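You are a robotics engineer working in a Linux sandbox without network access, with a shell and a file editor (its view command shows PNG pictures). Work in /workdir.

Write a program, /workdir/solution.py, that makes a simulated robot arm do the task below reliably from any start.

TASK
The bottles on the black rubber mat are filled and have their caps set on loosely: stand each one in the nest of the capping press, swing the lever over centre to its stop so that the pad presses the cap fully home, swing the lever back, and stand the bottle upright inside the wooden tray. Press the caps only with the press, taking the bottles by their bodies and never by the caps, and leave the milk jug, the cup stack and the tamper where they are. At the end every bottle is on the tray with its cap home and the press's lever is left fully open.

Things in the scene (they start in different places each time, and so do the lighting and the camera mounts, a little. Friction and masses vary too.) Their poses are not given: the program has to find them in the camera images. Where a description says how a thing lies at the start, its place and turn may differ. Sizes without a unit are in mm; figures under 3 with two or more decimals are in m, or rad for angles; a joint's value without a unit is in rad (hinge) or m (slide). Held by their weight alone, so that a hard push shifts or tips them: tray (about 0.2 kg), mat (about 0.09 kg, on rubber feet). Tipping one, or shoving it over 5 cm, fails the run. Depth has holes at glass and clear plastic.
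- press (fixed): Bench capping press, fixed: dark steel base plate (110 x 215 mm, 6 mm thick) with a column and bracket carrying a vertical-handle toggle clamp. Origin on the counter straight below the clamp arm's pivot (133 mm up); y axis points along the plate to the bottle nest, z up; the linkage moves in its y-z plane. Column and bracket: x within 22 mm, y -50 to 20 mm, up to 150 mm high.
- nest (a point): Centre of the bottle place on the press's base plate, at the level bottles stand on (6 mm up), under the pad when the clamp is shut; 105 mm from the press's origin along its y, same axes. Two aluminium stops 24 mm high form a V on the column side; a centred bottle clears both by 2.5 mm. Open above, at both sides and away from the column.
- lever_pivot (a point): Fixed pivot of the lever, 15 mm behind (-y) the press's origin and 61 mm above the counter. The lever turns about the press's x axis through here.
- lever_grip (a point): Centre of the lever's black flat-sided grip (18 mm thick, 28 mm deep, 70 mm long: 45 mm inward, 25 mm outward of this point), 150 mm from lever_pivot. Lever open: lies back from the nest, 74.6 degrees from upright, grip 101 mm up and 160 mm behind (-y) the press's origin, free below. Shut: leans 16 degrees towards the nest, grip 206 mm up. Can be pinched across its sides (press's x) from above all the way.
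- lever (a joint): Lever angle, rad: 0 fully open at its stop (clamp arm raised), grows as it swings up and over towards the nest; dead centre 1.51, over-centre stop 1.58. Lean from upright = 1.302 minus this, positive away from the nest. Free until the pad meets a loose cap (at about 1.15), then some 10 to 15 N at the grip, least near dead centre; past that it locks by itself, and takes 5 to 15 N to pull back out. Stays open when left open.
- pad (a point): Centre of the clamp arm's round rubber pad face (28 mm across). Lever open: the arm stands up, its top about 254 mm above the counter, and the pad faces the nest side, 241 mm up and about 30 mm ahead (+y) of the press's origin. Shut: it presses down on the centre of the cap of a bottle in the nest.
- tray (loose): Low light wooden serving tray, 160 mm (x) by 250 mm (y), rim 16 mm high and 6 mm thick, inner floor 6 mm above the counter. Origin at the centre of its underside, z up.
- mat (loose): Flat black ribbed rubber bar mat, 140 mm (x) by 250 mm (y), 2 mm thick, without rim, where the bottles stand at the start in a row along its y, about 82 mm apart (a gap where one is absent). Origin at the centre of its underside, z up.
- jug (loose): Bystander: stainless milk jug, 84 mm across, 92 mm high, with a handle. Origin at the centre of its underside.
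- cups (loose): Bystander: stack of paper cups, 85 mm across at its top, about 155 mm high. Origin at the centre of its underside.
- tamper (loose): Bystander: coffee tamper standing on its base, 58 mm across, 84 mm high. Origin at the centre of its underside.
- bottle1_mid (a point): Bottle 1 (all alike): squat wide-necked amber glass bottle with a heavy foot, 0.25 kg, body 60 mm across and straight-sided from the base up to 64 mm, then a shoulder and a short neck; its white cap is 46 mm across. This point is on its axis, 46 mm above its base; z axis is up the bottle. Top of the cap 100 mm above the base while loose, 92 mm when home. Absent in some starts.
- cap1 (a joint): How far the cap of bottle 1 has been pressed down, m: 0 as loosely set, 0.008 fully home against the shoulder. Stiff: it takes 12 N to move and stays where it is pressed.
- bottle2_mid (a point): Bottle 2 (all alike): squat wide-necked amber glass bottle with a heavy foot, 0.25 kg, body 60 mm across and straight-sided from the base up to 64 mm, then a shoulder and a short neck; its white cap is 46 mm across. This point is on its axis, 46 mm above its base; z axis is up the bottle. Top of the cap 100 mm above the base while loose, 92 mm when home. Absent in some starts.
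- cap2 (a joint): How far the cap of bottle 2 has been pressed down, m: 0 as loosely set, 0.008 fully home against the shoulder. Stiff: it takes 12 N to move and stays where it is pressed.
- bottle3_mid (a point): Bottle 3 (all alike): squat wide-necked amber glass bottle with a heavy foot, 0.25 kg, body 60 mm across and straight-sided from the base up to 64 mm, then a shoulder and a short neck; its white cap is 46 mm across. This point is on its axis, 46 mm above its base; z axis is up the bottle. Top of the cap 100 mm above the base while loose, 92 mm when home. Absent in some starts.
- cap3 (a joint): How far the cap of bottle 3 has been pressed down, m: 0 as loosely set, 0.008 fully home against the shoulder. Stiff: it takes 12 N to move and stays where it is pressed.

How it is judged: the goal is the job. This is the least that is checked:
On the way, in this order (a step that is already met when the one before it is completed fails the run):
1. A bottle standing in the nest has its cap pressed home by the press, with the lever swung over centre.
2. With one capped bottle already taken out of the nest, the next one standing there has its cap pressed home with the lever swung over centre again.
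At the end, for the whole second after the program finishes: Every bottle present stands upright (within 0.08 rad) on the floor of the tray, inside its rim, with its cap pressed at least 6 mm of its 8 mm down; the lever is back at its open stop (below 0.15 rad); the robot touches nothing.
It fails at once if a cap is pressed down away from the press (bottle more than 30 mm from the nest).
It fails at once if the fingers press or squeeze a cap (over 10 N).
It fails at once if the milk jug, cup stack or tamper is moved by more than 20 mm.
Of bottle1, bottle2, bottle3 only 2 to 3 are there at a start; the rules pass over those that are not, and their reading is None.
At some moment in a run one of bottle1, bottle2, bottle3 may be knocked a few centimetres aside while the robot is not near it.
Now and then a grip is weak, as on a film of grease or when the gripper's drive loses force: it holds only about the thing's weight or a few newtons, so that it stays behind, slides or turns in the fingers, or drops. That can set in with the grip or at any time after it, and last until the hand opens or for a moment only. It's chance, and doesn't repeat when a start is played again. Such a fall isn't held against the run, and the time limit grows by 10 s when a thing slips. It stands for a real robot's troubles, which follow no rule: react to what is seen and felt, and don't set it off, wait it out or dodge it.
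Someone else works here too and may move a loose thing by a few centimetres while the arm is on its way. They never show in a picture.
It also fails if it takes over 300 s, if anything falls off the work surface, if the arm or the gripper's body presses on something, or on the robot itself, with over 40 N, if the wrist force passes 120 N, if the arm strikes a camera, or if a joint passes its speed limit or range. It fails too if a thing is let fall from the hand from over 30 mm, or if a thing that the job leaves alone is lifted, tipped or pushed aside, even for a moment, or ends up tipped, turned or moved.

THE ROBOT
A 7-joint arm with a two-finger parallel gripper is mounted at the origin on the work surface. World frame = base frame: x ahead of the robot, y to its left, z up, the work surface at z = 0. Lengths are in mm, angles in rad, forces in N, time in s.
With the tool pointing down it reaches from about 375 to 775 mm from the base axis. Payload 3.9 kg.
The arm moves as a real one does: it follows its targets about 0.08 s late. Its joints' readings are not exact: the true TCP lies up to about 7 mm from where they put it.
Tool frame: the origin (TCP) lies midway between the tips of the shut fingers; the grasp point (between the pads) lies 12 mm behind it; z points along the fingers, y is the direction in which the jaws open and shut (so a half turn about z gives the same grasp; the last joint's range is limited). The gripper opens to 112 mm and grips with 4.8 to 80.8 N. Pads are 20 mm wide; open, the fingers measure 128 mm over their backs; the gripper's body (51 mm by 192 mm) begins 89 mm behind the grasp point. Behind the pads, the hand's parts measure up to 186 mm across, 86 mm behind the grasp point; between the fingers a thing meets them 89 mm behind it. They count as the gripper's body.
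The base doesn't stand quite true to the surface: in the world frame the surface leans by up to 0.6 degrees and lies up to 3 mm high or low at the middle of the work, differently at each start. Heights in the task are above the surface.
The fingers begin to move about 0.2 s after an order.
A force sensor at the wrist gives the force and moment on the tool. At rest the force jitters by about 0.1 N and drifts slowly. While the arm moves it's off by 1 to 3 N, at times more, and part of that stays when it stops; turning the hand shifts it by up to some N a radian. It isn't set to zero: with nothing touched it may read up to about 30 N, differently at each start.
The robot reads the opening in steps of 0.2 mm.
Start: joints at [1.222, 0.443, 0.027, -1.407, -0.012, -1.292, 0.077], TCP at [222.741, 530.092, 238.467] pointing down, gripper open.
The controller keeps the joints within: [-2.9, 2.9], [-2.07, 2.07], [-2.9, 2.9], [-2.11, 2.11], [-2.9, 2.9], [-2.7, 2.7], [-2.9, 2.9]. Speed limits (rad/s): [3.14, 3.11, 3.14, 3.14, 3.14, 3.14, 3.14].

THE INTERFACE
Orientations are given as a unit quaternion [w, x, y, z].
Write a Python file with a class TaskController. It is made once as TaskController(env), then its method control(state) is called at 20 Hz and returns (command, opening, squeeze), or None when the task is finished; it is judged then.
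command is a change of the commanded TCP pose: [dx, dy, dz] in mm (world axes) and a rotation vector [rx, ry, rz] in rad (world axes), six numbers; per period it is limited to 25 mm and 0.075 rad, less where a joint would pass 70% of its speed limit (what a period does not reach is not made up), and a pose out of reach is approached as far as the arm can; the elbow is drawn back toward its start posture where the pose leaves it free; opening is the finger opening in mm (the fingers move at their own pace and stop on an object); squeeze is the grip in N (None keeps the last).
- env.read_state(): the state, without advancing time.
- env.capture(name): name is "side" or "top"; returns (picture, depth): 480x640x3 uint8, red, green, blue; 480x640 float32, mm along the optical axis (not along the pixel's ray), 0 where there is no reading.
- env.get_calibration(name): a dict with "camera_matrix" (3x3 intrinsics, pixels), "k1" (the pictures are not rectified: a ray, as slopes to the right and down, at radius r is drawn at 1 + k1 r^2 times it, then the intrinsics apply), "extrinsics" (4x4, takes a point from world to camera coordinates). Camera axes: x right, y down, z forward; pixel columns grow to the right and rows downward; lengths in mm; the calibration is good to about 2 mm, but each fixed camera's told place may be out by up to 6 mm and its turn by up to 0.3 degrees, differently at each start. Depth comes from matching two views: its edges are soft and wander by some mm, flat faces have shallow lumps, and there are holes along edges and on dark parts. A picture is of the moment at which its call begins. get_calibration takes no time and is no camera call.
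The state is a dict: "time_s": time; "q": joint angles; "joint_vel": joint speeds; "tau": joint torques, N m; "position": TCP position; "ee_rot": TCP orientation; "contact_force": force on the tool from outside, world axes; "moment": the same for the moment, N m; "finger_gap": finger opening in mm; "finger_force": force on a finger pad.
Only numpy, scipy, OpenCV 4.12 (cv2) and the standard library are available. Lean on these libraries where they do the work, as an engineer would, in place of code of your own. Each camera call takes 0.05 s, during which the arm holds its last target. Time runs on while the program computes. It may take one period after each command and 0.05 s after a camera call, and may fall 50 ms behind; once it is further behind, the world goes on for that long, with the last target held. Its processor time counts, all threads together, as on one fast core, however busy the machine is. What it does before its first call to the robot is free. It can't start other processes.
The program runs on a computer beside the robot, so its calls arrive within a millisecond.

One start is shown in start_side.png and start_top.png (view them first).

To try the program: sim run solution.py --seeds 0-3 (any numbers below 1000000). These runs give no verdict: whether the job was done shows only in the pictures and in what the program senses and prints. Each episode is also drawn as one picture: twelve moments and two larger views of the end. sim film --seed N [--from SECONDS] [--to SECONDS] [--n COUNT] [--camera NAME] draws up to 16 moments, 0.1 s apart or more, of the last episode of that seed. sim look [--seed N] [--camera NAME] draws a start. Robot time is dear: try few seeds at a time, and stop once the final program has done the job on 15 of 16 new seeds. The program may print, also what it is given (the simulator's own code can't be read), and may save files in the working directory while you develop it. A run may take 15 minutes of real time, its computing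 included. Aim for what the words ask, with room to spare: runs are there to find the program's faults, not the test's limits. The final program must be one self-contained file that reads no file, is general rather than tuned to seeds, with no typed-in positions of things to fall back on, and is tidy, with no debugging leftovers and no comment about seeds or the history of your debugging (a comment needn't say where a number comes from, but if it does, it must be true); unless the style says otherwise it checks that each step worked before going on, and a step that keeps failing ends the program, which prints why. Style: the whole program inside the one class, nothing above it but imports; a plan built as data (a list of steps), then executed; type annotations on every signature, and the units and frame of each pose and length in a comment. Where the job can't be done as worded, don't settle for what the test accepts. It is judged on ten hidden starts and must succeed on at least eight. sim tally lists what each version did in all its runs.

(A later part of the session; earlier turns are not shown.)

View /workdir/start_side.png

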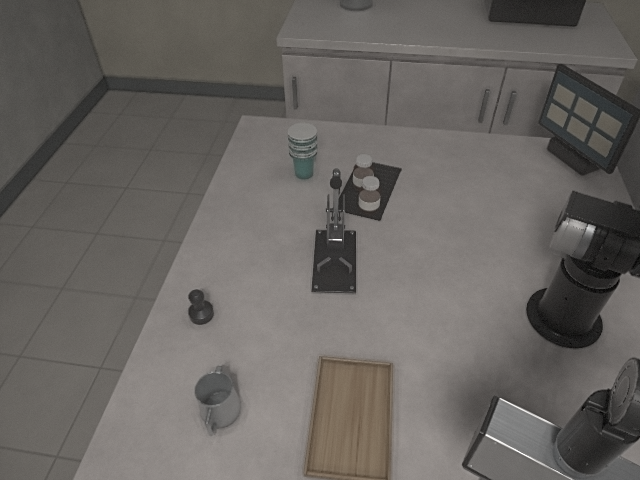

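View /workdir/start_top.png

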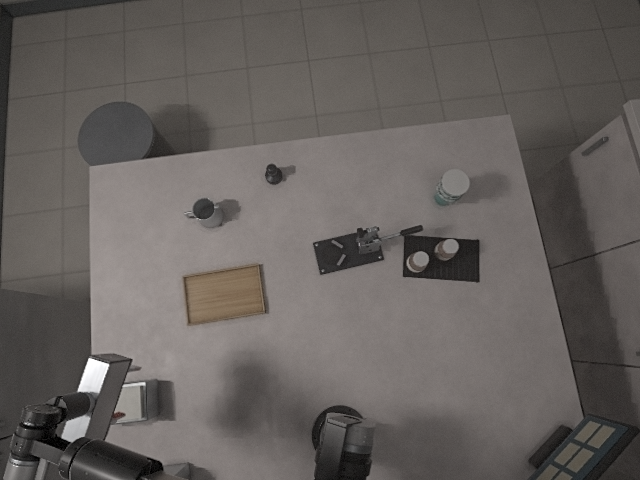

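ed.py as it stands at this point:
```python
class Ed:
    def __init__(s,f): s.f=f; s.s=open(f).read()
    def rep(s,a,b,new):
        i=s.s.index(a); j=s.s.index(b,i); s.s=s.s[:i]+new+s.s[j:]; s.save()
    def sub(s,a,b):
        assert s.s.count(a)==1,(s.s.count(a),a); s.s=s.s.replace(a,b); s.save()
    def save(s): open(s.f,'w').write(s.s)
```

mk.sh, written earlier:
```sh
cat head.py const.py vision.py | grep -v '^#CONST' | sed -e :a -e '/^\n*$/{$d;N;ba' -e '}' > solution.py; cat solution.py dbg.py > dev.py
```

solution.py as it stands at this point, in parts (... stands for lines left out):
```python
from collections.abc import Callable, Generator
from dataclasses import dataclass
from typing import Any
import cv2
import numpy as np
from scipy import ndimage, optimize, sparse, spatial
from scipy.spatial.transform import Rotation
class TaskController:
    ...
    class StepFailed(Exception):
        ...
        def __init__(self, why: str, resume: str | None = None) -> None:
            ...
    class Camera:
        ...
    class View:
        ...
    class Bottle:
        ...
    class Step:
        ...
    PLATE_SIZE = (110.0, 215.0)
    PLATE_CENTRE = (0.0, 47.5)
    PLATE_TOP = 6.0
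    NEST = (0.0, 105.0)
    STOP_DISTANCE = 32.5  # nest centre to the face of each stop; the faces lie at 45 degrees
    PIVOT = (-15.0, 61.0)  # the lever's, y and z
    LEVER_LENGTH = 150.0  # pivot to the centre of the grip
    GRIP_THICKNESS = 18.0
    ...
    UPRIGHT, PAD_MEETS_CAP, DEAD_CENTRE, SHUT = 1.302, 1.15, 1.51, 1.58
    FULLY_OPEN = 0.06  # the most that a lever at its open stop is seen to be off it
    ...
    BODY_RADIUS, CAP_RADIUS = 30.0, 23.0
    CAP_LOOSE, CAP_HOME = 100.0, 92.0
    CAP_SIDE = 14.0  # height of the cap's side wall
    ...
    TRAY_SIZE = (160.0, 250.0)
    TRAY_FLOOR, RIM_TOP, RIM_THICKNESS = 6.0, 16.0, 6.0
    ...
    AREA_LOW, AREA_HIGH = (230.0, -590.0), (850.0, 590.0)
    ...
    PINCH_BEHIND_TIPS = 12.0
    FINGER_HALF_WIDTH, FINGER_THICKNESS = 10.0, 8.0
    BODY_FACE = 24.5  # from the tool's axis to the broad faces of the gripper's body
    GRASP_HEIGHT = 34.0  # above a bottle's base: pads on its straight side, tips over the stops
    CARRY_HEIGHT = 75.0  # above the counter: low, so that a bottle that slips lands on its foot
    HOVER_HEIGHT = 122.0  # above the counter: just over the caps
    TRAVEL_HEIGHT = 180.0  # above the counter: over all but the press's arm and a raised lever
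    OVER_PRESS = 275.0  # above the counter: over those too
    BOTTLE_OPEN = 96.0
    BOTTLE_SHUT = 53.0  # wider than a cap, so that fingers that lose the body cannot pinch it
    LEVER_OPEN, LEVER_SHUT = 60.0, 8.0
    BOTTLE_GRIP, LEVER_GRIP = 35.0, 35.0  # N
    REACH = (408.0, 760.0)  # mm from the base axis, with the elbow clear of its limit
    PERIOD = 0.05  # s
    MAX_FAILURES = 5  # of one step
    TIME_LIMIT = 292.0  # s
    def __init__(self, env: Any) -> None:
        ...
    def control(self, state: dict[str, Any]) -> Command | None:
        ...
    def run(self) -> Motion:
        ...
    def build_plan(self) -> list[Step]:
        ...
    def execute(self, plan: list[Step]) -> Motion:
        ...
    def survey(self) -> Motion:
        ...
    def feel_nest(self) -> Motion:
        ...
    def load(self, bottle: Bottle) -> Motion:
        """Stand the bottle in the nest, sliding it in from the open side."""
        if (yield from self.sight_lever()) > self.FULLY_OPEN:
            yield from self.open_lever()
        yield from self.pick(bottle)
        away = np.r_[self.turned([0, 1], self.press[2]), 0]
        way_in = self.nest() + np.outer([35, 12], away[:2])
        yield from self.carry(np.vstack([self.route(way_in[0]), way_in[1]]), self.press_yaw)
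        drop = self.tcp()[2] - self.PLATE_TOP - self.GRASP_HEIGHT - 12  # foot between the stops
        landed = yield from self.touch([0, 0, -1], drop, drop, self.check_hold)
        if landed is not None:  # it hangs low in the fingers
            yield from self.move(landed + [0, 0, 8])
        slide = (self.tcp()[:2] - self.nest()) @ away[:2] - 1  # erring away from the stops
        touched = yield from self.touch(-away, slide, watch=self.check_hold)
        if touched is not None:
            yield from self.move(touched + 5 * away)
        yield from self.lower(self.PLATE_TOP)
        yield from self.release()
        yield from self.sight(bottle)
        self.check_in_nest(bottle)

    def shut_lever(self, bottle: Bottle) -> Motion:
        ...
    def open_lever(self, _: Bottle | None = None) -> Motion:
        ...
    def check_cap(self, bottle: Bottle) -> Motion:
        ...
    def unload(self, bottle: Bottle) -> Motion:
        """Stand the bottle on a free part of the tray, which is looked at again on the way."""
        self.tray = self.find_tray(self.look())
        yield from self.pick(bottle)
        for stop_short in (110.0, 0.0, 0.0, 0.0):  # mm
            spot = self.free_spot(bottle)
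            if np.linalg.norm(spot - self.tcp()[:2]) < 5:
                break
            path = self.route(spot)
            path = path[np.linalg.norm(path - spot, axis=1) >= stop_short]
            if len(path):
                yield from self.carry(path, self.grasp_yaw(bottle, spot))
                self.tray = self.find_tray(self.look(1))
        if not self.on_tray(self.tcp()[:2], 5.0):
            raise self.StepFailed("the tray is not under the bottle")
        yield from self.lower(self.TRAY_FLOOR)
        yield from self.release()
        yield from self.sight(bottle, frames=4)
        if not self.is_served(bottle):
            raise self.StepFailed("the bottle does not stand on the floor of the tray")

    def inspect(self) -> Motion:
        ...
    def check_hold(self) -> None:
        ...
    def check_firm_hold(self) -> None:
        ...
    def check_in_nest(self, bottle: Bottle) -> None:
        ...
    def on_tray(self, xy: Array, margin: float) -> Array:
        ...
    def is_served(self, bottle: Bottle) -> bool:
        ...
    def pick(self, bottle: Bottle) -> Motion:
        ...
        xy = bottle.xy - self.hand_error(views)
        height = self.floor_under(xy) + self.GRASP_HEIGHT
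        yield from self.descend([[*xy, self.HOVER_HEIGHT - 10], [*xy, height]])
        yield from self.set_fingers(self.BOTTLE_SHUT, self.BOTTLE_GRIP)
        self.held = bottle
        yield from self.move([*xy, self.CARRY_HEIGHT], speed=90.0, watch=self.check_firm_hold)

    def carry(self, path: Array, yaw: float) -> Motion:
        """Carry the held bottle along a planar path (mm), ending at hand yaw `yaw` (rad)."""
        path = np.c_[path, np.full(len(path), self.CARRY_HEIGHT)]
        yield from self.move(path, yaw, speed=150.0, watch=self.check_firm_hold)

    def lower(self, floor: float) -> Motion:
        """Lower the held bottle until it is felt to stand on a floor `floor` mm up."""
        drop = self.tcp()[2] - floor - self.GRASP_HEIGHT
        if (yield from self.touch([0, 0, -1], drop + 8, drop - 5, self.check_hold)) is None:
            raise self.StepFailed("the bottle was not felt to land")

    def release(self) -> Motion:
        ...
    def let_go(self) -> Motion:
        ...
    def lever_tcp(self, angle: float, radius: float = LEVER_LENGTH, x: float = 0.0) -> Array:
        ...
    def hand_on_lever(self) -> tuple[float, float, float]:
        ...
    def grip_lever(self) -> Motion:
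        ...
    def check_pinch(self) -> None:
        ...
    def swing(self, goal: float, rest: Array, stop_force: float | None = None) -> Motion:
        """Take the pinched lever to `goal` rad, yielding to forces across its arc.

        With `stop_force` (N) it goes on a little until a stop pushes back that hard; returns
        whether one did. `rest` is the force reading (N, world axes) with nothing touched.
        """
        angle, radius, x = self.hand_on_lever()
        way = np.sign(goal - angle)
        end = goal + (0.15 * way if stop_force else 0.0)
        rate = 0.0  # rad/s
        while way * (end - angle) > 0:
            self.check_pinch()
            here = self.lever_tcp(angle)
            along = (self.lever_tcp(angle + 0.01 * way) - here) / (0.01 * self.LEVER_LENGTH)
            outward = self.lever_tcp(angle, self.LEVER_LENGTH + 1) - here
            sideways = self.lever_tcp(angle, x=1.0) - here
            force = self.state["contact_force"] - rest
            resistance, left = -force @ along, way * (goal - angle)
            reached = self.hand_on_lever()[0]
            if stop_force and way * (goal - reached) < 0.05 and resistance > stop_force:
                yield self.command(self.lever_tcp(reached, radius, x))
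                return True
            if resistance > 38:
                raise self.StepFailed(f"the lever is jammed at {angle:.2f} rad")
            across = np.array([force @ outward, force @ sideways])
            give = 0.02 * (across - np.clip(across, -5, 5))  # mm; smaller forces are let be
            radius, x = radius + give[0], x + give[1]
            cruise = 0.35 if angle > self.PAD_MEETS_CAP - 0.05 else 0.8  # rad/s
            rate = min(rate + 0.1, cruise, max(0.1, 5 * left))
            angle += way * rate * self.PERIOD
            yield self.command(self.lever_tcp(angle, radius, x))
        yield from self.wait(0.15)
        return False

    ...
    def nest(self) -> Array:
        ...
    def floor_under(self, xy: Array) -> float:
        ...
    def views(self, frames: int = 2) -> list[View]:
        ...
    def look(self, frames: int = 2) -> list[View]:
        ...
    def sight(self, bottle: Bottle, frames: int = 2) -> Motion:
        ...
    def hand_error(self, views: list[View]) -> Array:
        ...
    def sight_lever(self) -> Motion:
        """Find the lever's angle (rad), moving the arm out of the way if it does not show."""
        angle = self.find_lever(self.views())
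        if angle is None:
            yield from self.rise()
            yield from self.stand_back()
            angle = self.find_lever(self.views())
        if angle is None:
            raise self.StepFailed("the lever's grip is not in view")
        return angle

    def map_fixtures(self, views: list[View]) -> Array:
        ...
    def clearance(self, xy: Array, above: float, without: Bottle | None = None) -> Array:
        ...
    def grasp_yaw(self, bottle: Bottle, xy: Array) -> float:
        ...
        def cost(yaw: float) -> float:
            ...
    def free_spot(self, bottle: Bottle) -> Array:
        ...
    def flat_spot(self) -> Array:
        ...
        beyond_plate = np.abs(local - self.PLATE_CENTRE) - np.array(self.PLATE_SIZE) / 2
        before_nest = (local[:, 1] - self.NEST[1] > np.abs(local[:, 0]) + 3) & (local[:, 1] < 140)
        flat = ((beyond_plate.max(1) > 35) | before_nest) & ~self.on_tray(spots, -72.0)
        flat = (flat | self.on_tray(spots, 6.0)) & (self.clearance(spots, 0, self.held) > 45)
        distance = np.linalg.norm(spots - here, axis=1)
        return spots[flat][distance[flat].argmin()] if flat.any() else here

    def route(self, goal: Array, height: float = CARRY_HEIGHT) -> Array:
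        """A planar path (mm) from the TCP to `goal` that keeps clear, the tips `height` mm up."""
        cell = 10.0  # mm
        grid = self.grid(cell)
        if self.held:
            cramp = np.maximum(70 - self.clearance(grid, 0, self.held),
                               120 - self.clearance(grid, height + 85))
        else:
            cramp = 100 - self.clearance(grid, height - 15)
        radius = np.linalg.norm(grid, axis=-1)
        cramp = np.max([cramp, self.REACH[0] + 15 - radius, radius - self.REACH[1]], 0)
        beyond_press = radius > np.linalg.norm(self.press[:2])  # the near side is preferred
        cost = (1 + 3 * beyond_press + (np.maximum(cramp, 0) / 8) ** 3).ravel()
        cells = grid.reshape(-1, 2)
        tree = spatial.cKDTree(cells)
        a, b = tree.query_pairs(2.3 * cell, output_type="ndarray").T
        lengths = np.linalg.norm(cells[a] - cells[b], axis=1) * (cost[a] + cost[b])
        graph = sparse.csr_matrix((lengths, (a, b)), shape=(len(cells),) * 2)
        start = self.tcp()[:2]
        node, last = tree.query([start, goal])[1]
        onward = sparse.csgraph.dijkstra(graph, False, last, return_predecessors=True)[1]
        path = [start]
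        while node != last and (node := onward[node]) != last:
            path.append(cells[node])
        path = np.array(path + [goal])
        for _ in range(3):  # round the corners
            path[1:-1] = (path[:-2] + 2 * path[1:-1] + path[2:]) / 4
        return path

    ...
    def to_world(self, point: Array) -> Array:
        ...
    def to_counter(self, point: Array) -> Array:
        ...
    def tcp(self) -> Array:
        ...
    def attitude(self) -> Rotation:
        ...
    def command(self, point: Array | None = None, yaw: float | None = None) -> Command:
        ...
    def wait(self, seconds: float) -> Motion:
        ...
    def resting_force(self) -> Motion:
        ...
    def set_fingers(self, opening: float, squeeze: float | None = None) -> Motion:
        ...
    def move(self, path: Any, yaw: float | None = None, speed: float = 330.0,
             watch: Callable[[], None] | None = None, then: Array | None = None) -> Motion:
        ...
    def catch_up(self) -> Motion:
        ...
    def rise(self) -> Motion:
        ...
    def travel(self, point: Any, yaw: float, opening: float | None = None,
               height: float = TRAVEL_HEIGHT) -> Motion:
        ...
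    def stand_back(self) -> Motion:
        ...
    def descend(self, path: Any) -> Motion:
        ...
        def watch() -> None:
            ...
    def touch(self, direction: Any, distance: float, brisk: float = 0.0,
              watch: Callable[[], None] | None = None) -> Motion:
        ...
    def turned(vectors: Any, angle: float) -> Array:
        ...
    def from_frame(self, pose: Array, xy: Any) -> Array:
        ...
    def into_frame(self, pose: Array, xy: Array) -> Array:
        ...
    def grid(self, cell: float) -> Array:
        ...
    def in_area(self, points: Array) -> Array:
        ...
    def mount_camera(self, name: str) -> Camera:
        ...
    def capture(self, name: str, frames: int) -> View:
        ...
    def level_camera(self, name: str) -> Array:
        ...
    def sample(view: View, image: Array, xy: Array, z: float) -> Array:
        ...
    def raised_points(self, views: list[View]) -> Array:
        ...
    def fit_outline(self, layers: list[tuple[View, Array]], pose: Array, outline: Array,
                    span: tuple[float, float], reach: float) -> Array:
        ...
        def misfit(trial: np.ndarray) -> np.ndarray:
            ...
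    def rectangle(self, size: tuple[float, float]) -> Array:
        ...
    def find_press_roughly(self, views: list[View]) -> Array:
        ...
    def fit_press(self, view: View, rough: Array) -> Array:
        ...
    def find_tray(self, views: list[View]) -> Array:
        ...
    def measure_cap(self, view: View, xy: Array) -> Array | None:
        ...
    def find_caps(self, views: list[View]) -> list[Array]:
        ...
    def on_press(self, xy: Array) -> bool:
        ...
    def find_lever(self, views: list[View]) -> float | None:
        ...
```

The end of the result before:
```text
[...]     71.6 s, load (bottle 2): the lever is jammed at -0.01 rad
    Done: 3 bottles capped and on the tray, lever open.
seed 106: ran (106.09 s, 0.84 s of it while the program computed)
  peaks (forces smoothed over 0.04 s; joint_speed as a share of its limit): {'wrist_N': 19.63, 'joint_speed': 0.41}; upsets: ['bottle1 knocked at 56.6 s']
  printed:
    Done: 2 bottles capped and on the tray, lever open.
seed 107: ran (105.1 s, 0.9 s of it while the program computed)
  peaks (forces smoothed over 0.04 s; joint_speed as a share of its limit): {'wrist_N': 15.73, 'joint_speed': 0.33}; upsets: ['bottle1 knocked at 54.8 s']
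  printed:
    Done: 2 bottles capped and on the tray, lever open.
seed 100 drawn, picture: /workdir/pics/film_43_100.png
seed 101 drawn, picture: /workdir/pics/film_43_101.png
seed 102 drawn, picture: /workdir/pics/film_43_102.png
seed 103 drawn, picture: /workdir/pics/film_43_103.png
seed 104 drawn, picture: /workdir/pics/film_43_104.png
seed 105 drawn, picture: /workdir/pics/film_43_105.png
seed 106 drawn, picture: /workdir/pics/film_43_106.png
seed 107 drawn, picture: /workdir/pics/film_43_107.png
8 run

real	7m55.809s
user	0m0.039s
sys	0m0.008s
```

```bash
cd /workdir; sim film --seed 105 --from 62 --to 80 --n 9 --camera side; sim film --seed 105 --from 66 --to 71.5 --n 4 --camera top; cat > ends.py <<'E'
import cv2,glob,sys,numpy as np
ims=[]
for s in sys.argv[1:]:
    f=sorted(glob.glob(f'pics/film_*_{s}.png'),key=lambda p:int(p.split('_')[1]))[-1]; im=cv2.imread(f)[675:]
    t=cv2.resize(im[130:350,60:520],None,fx=1.3,fy=1.3); u=cv2.resize(im[100:450,760:1060],(245,t.shape[0])); t=np.hstack([t,u]); t=cv2.convertScaleAbs(t,alpha=1.4); cv2.putText(t,s,(5,20),0,.7,(0,0,255),2); ims.append(t)
cv2.imwrite('z.png',np.vstack([np.hstack(ims[i:i+2]) for i in range(0,len(ims),2)]))
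E
python3 ends.py $(seq 100 107); ls -t pics | head -3
```

View /workdir/z.png

```text
picture: /workdir/pics/part_1_105.png
picture: /workdir/pics/part_2_105.png
part_2_105.png
part_1_105.png
film_43_107.png
```

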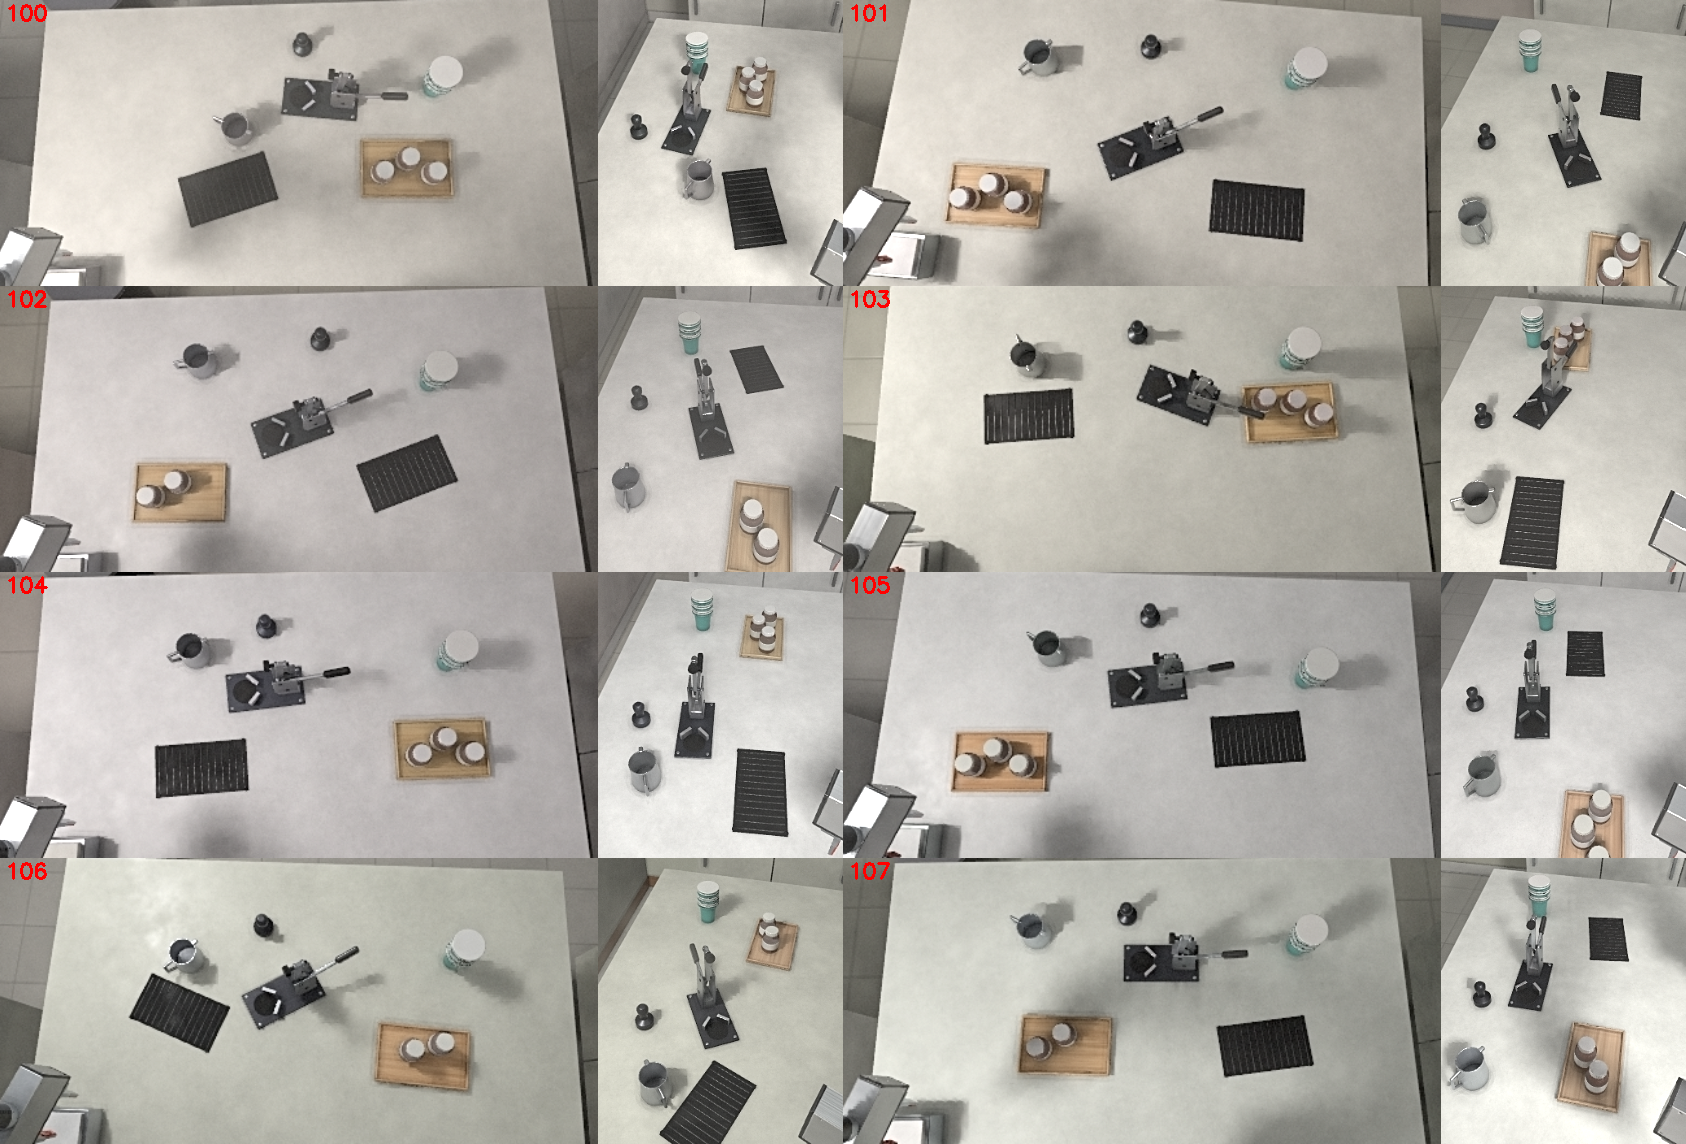

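View /workdir/pics/part_1_105.png

View /workdir/pics/film_43_100.png

View /workdir/pics/film_43_103.png

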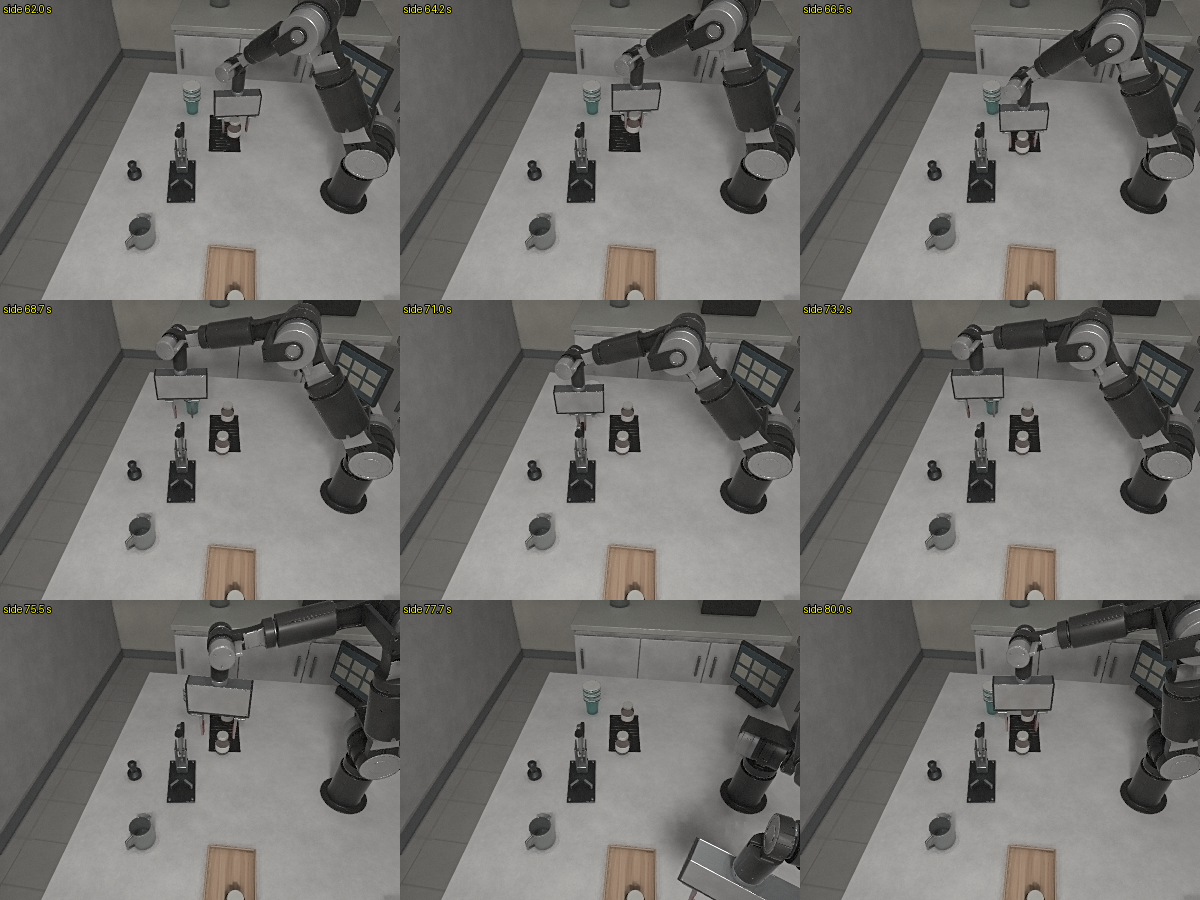

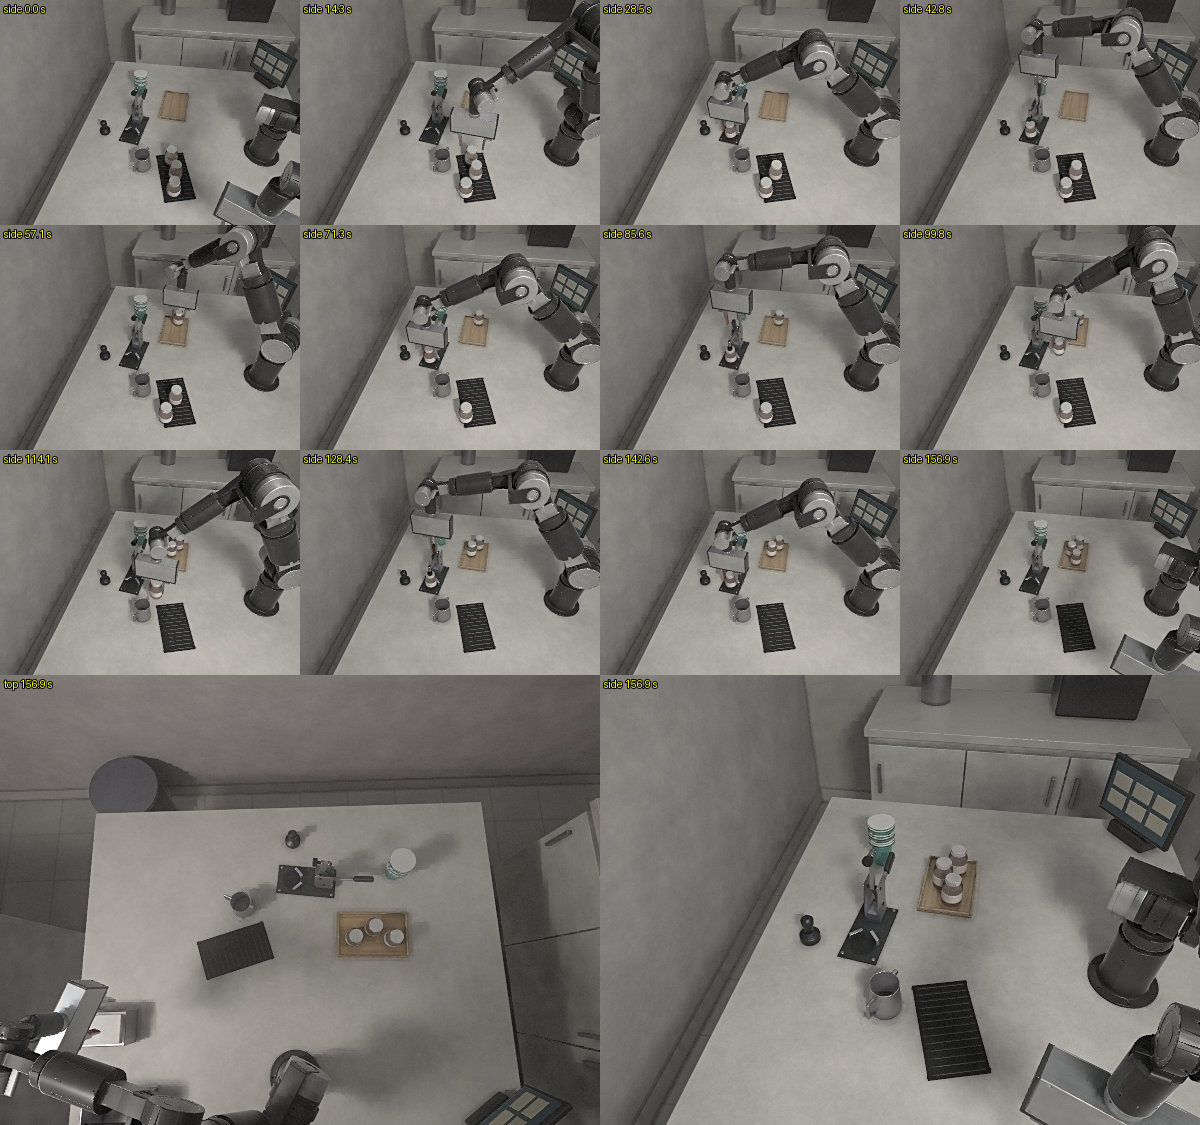

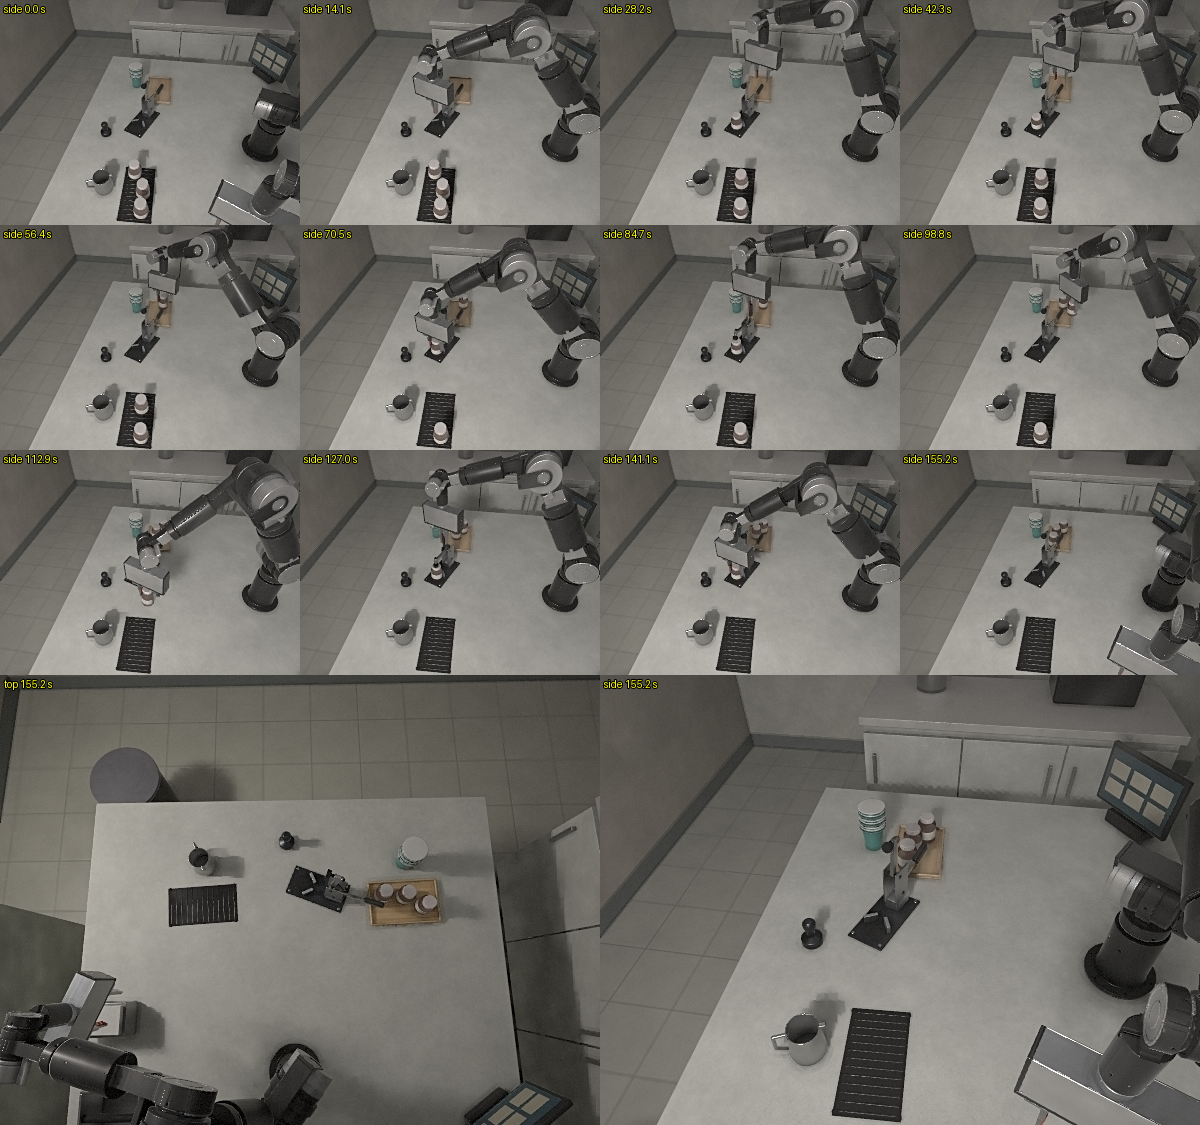

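```bash
cd /workdir; sim film --seed 103 --from 142 --to 150 --n 12 --camera side
```

View /workdir/pics/part_3_103.png

```text
picture: /workdir/pics/part_3_103.png
```

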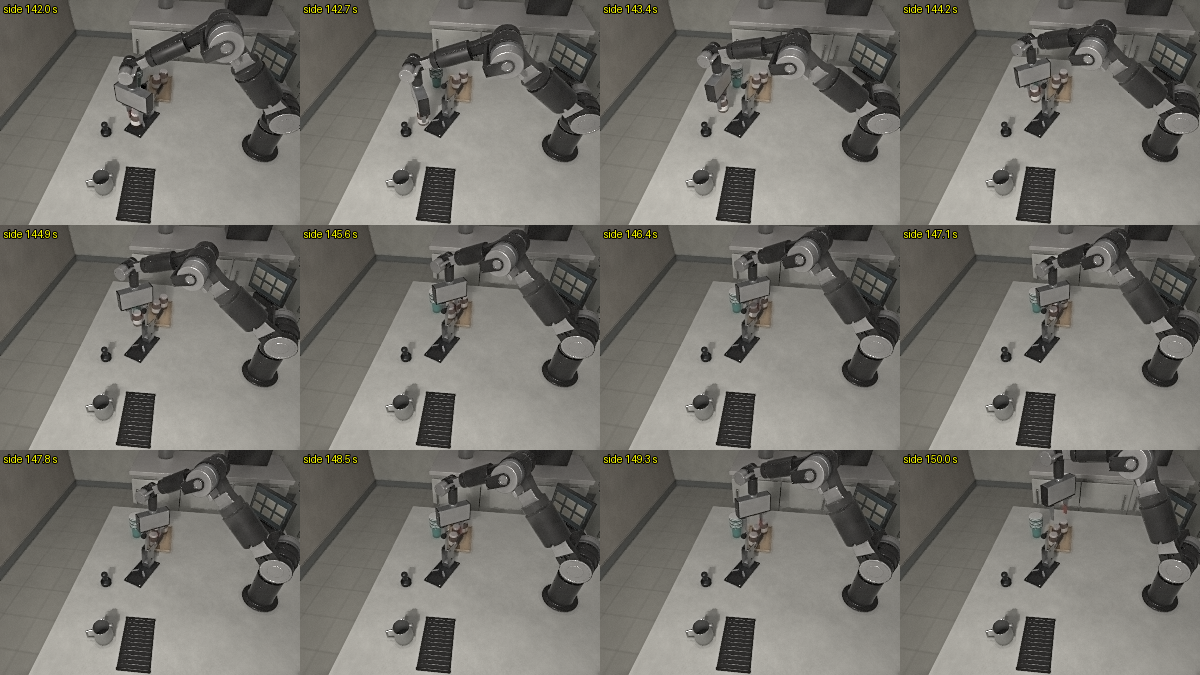

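```bash
cd /workdir; python3 - <<'E'
from ed import Ed
c=Ed('const.py')
c.rep("    def carry(","    def lower(",'''    def carry(self, goal: Array, yaw: float, stop_short: float = 0.0) -> Motion:
        """Carry the held bottle to `stop_short` mm from `goal` (xy mm), turning to `yaw` (rad).

        It goes round things, low over the counter, unless that way is too narrow.
        """
        here, height = self.tcp(), self.CARRY_HEIGHT
        path = self.route(goal, height)
        midway = path[spatial.distance.cdist(path, [here[:2], goal]).min(1) > 45]
        if here[2] > self.HOVER_HEIGHT or self.cramp(midway, height).max(initial=0) > 20:
            height = self.TRAVEL_HEIGHT
            path = self.route(goal, height)
            yield from self.move([*here[:2], height], speed=150.0, watch=self.check_firm_hold)
        path = path[np.linalg.norm(path - goal, axis=1) >= stop_short]
        if len(path):
            path = np.c_[path, np.full(len(path), height)]
            yield from self.move(path, yaw, speed=150.0, watch=self.check_firm_hold)

''')
c.sub('''        way_in = self.nest() + np.outer([35, 12], away[:2])
        yield from self.carry(np.vstack([self.route(way_in[0]), way_in[1]]), self.press_yaw)
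''','''        yield from self.carry(self.nest() + 35 * away[:2], self.press_yaw)
        above = np.r_[self.nest(), self.CARRY_HEIGHT] + 12 * away
        yield from self.move(above, speed=100.0, watch=self.check_firm_hold)
''')
c.sub('''            path = self.route(spot)
            path = path[np.linalg.norm(path - spot, axis=1) >= stop_short]
            if len(path):
                yield from self.carry(path, self.grasp_yaw(bottle, spot))
                self.tray = self.find_tray(self.look(1))
''','''            yield from self.carry(spot, self.grasp_yaw(bottle, spot), stop_short)
            self.tray = self.find_tray(self.look(1))
''')
c.rep("    def route(self","        radius = np.linalg.norm(grid",'''    def cramp(self, xy: Array, height: float) -> Array:
        """How much room (mm) the hand and its load lack at points `xy`, the tips `height` mm up."""
        if not self.held:
            return 100 - self.clearance(xy, height - 15)
        for_bottle = self.clearance(xy, height - self.GRASP_HEIGHT - 15, self.held)
        return np.maximum(70 - for_bottle, 120 - self.clearance(xy, height + 85))

    def route(self, goal: Array, height: float) -> Array:
        """A planar path (mm) from the TCP to `goal` that keeps clear, the tips `height` mm up."""
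        cell = 10.0  # mm
        grid = self.grid(cell)
''')
c.sub("        cramp = np.max([cramp, self.REACH[0] + 15 - radius, radius - self.REACH[1]], 0)\n","""        out_of_reach = np.maximum(self.REACH[0] + 15 - radius, radius - self.REACH[1])
        cramp = np.maximum(self.cramp(grid, height), out_of_reach)
""")
c.sub('''moving the arm out of the way if it does not show."""
        angle = self.find_lever(self.views())
        if angle is None:
''','''moving the arm out of the way unless it is at an end.

        Where the arm hides the grip, stray depth readings can pass for a lever part way up.
        """
        angle = self.find_lever(self.views())
        if angle is None or self.FULLY_OPEN < angle < self.DEAD_CENTRE:
''')
c.sub("way = np.sign(goal - angle)\n","way = 1.0 if goal > max(angle, 0.0) else -1.0\n")
c.sub('''            if stop_force and way * (goal - reached) < 0.05 and resistance > stop_force:''','''            if stop_force and way * (goal - reached) < stop_zone and resistance > stop_force:''')
c.sub("        rate = 0.0  # rad/s\n","        stop_zone = 0.05 if way > 0 else 0.3  # rad; on the way shut the cap resists too\n        rate = 0.0  # rad/s\n")
E
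sh mk.sh; awk 'length>100' solution.py; python3 -c "
import numpy as np; from scipy import spatial
print(spatial.cKDTree(np.zeros((0,2))).query(np.zeros((2,3,2)))[0], spatial.cKDTree(np.zeros((3,2))).query(np.zeros((0,2)))[0])"
cat >> dbg.py <<'E'
    def carry(s,g,y,stop_short=0.0):
        p=s.route(g,75.); m=p[spatial.distance.cdist(p,[s.tcp()[:2],g]).min(1)>45]
        s.ev.append(f"C{s.cramp(m,75.).max(initial=0):.0f}"); yield from super().carry(g,y,stop_short)
E
sh mk.sh; sim run dev.py --seeds 103,100
```

```text
[[inf inf inf]
 [inf inf inf]] []
seed 103: ran (167.15 s, 1.3 s of it while the program computed)
  peaks (forces smoothed over 0.04 s; joint_speed as a share of its limit): {'wrist_N': 29.44, 'joint_speed': 0.36}; upsets: ['bottle2 knocked at 25.0 s', 'tray was moved 18 mm at 28.4 s']
  printed:
    110.7 s, load (bottle 3): the grip has weakened to 14 N
    Done: 3 bottles capped and on the tray, lever open.
    log 23 offset [ 3.9 -8.6  1.5] press [ 603.5 -126.8  -21.8] maxq [122.2  93.8  31.3 187.1  18.1 137.7 235.4]
    final [(array([-18.3, -60.6]), 98.3, 0.032), (array([19.9,  5.3]), 99.1, 0.033), (array([30.4, 77.6]), 98.4, 0.002)]
    T@0[ 564.5 -375.     2.2] H[1.2 3. ] L0.02 H[-0.7 -1.4] C0 rel[0.4 0.4]z39 MOVED2@27[ 15.2 -42.9] N[ 0.7 -0.8]105 L0.01 N[ 0.8 -1. ]105 L1.58 L1.59 L0.01 CAP98.4
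     T@45[  0.4 -17.2   0.4] H[-0.  -0.1] C8 C0 rel[  71.2 -432.1]z42 L0.02 H[-0.4 -1. ] C0 rel[0.8 0.4]z39 N[0.7 1.8]106 L0.01 N[0.8 1.9]106 L1.59 L1.59 L0.02 CAP98.6
     T@91[-0.1 -6.2  0.5] H[-0.2 -0.4] C8 C6 rel[  81.5 -355.9]z42 MOVED2@104[-1.3  6.2] L0.01 H[-0.2 -0.5] L0.01 H[-0.1 -0.3] C0 rel[0.4 1.1]z39 N[0.6 2.3]105 L0.01 N[0.5 2.4]106 L1.59 L1.59 L0.01 CAP98.4
     H[-0.1 -0.3] C8 C4 rel[  58.2 -284.8]z42 L0.02
seed 100: ran (157.63 s, 1.53 s of it while the program computed)
  peaks (forces smoothed over 0.04 s; joint_speed as a share of its limit): {'wrist_N': 27.8, 'joint_speed': 0.32}; upsets: ['bottle3 knocked at 8.7 s']
  printed:
    61.4 s, load (bottle 2): the grip has weakened to 9 N
    Done: 3 bottles capped and on the tray, lever open.
    log 24 offset [ 7.6 11.8  2.6] press [ 666.2 -115.6   -6.9] maxq [122.2  86.6  30.  194.4  12.7 139.5 201.7]
    final [(array([-18.7, -65.8]), 97.3, 0.041), (array([19.1,  3.4]), 97.8, 0.043), (array([-21.9,  70.6]), 98.6, 0.034)]
    T@0[ 469.1 -299.3   -2.1] H[0.4 3.2] L0.01 MOVED3@14[33.4 11.3] H[-0.2 -2.2] C4 rel[0.5 0.9]z39 N[0.9 1.9]107 L0.01 N[1.  1.6]107 L1.57 L1.58 L0.01 CAP98.6
     H[-0.  -0.1] C3 C0 rel[-186.4 -380. ]z38 L0.02 H[-0.1 -1.5] L0.02 H[-0.2 -2. ] C4 rel[0.5 1.1]z39 N[1. 2.]106 L0.01 N[0.7 2.4]107 L1.58 L1.58 L0.01 CAP99.0
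     H[0.  0.1] C3 C0 rel[-154.5 -308.2]z38 L0.03 H[-0.1 -1.1] C4 rel[0.5 0.8]z39 N[0.6 1.6]106 L0.02 N[0.5 2.3]107 L1.59 L1.59 L0.01 CAP99.0
     H[-0.  -0.1] C3 C0 rel[-200.8 -245.6]z38 L0.02
seed 100 drawn, picture: /workdir/pics/film_45_100.png
seed 103 drawn, picture: /workdir/pics/film_45_103.png
2 run
```

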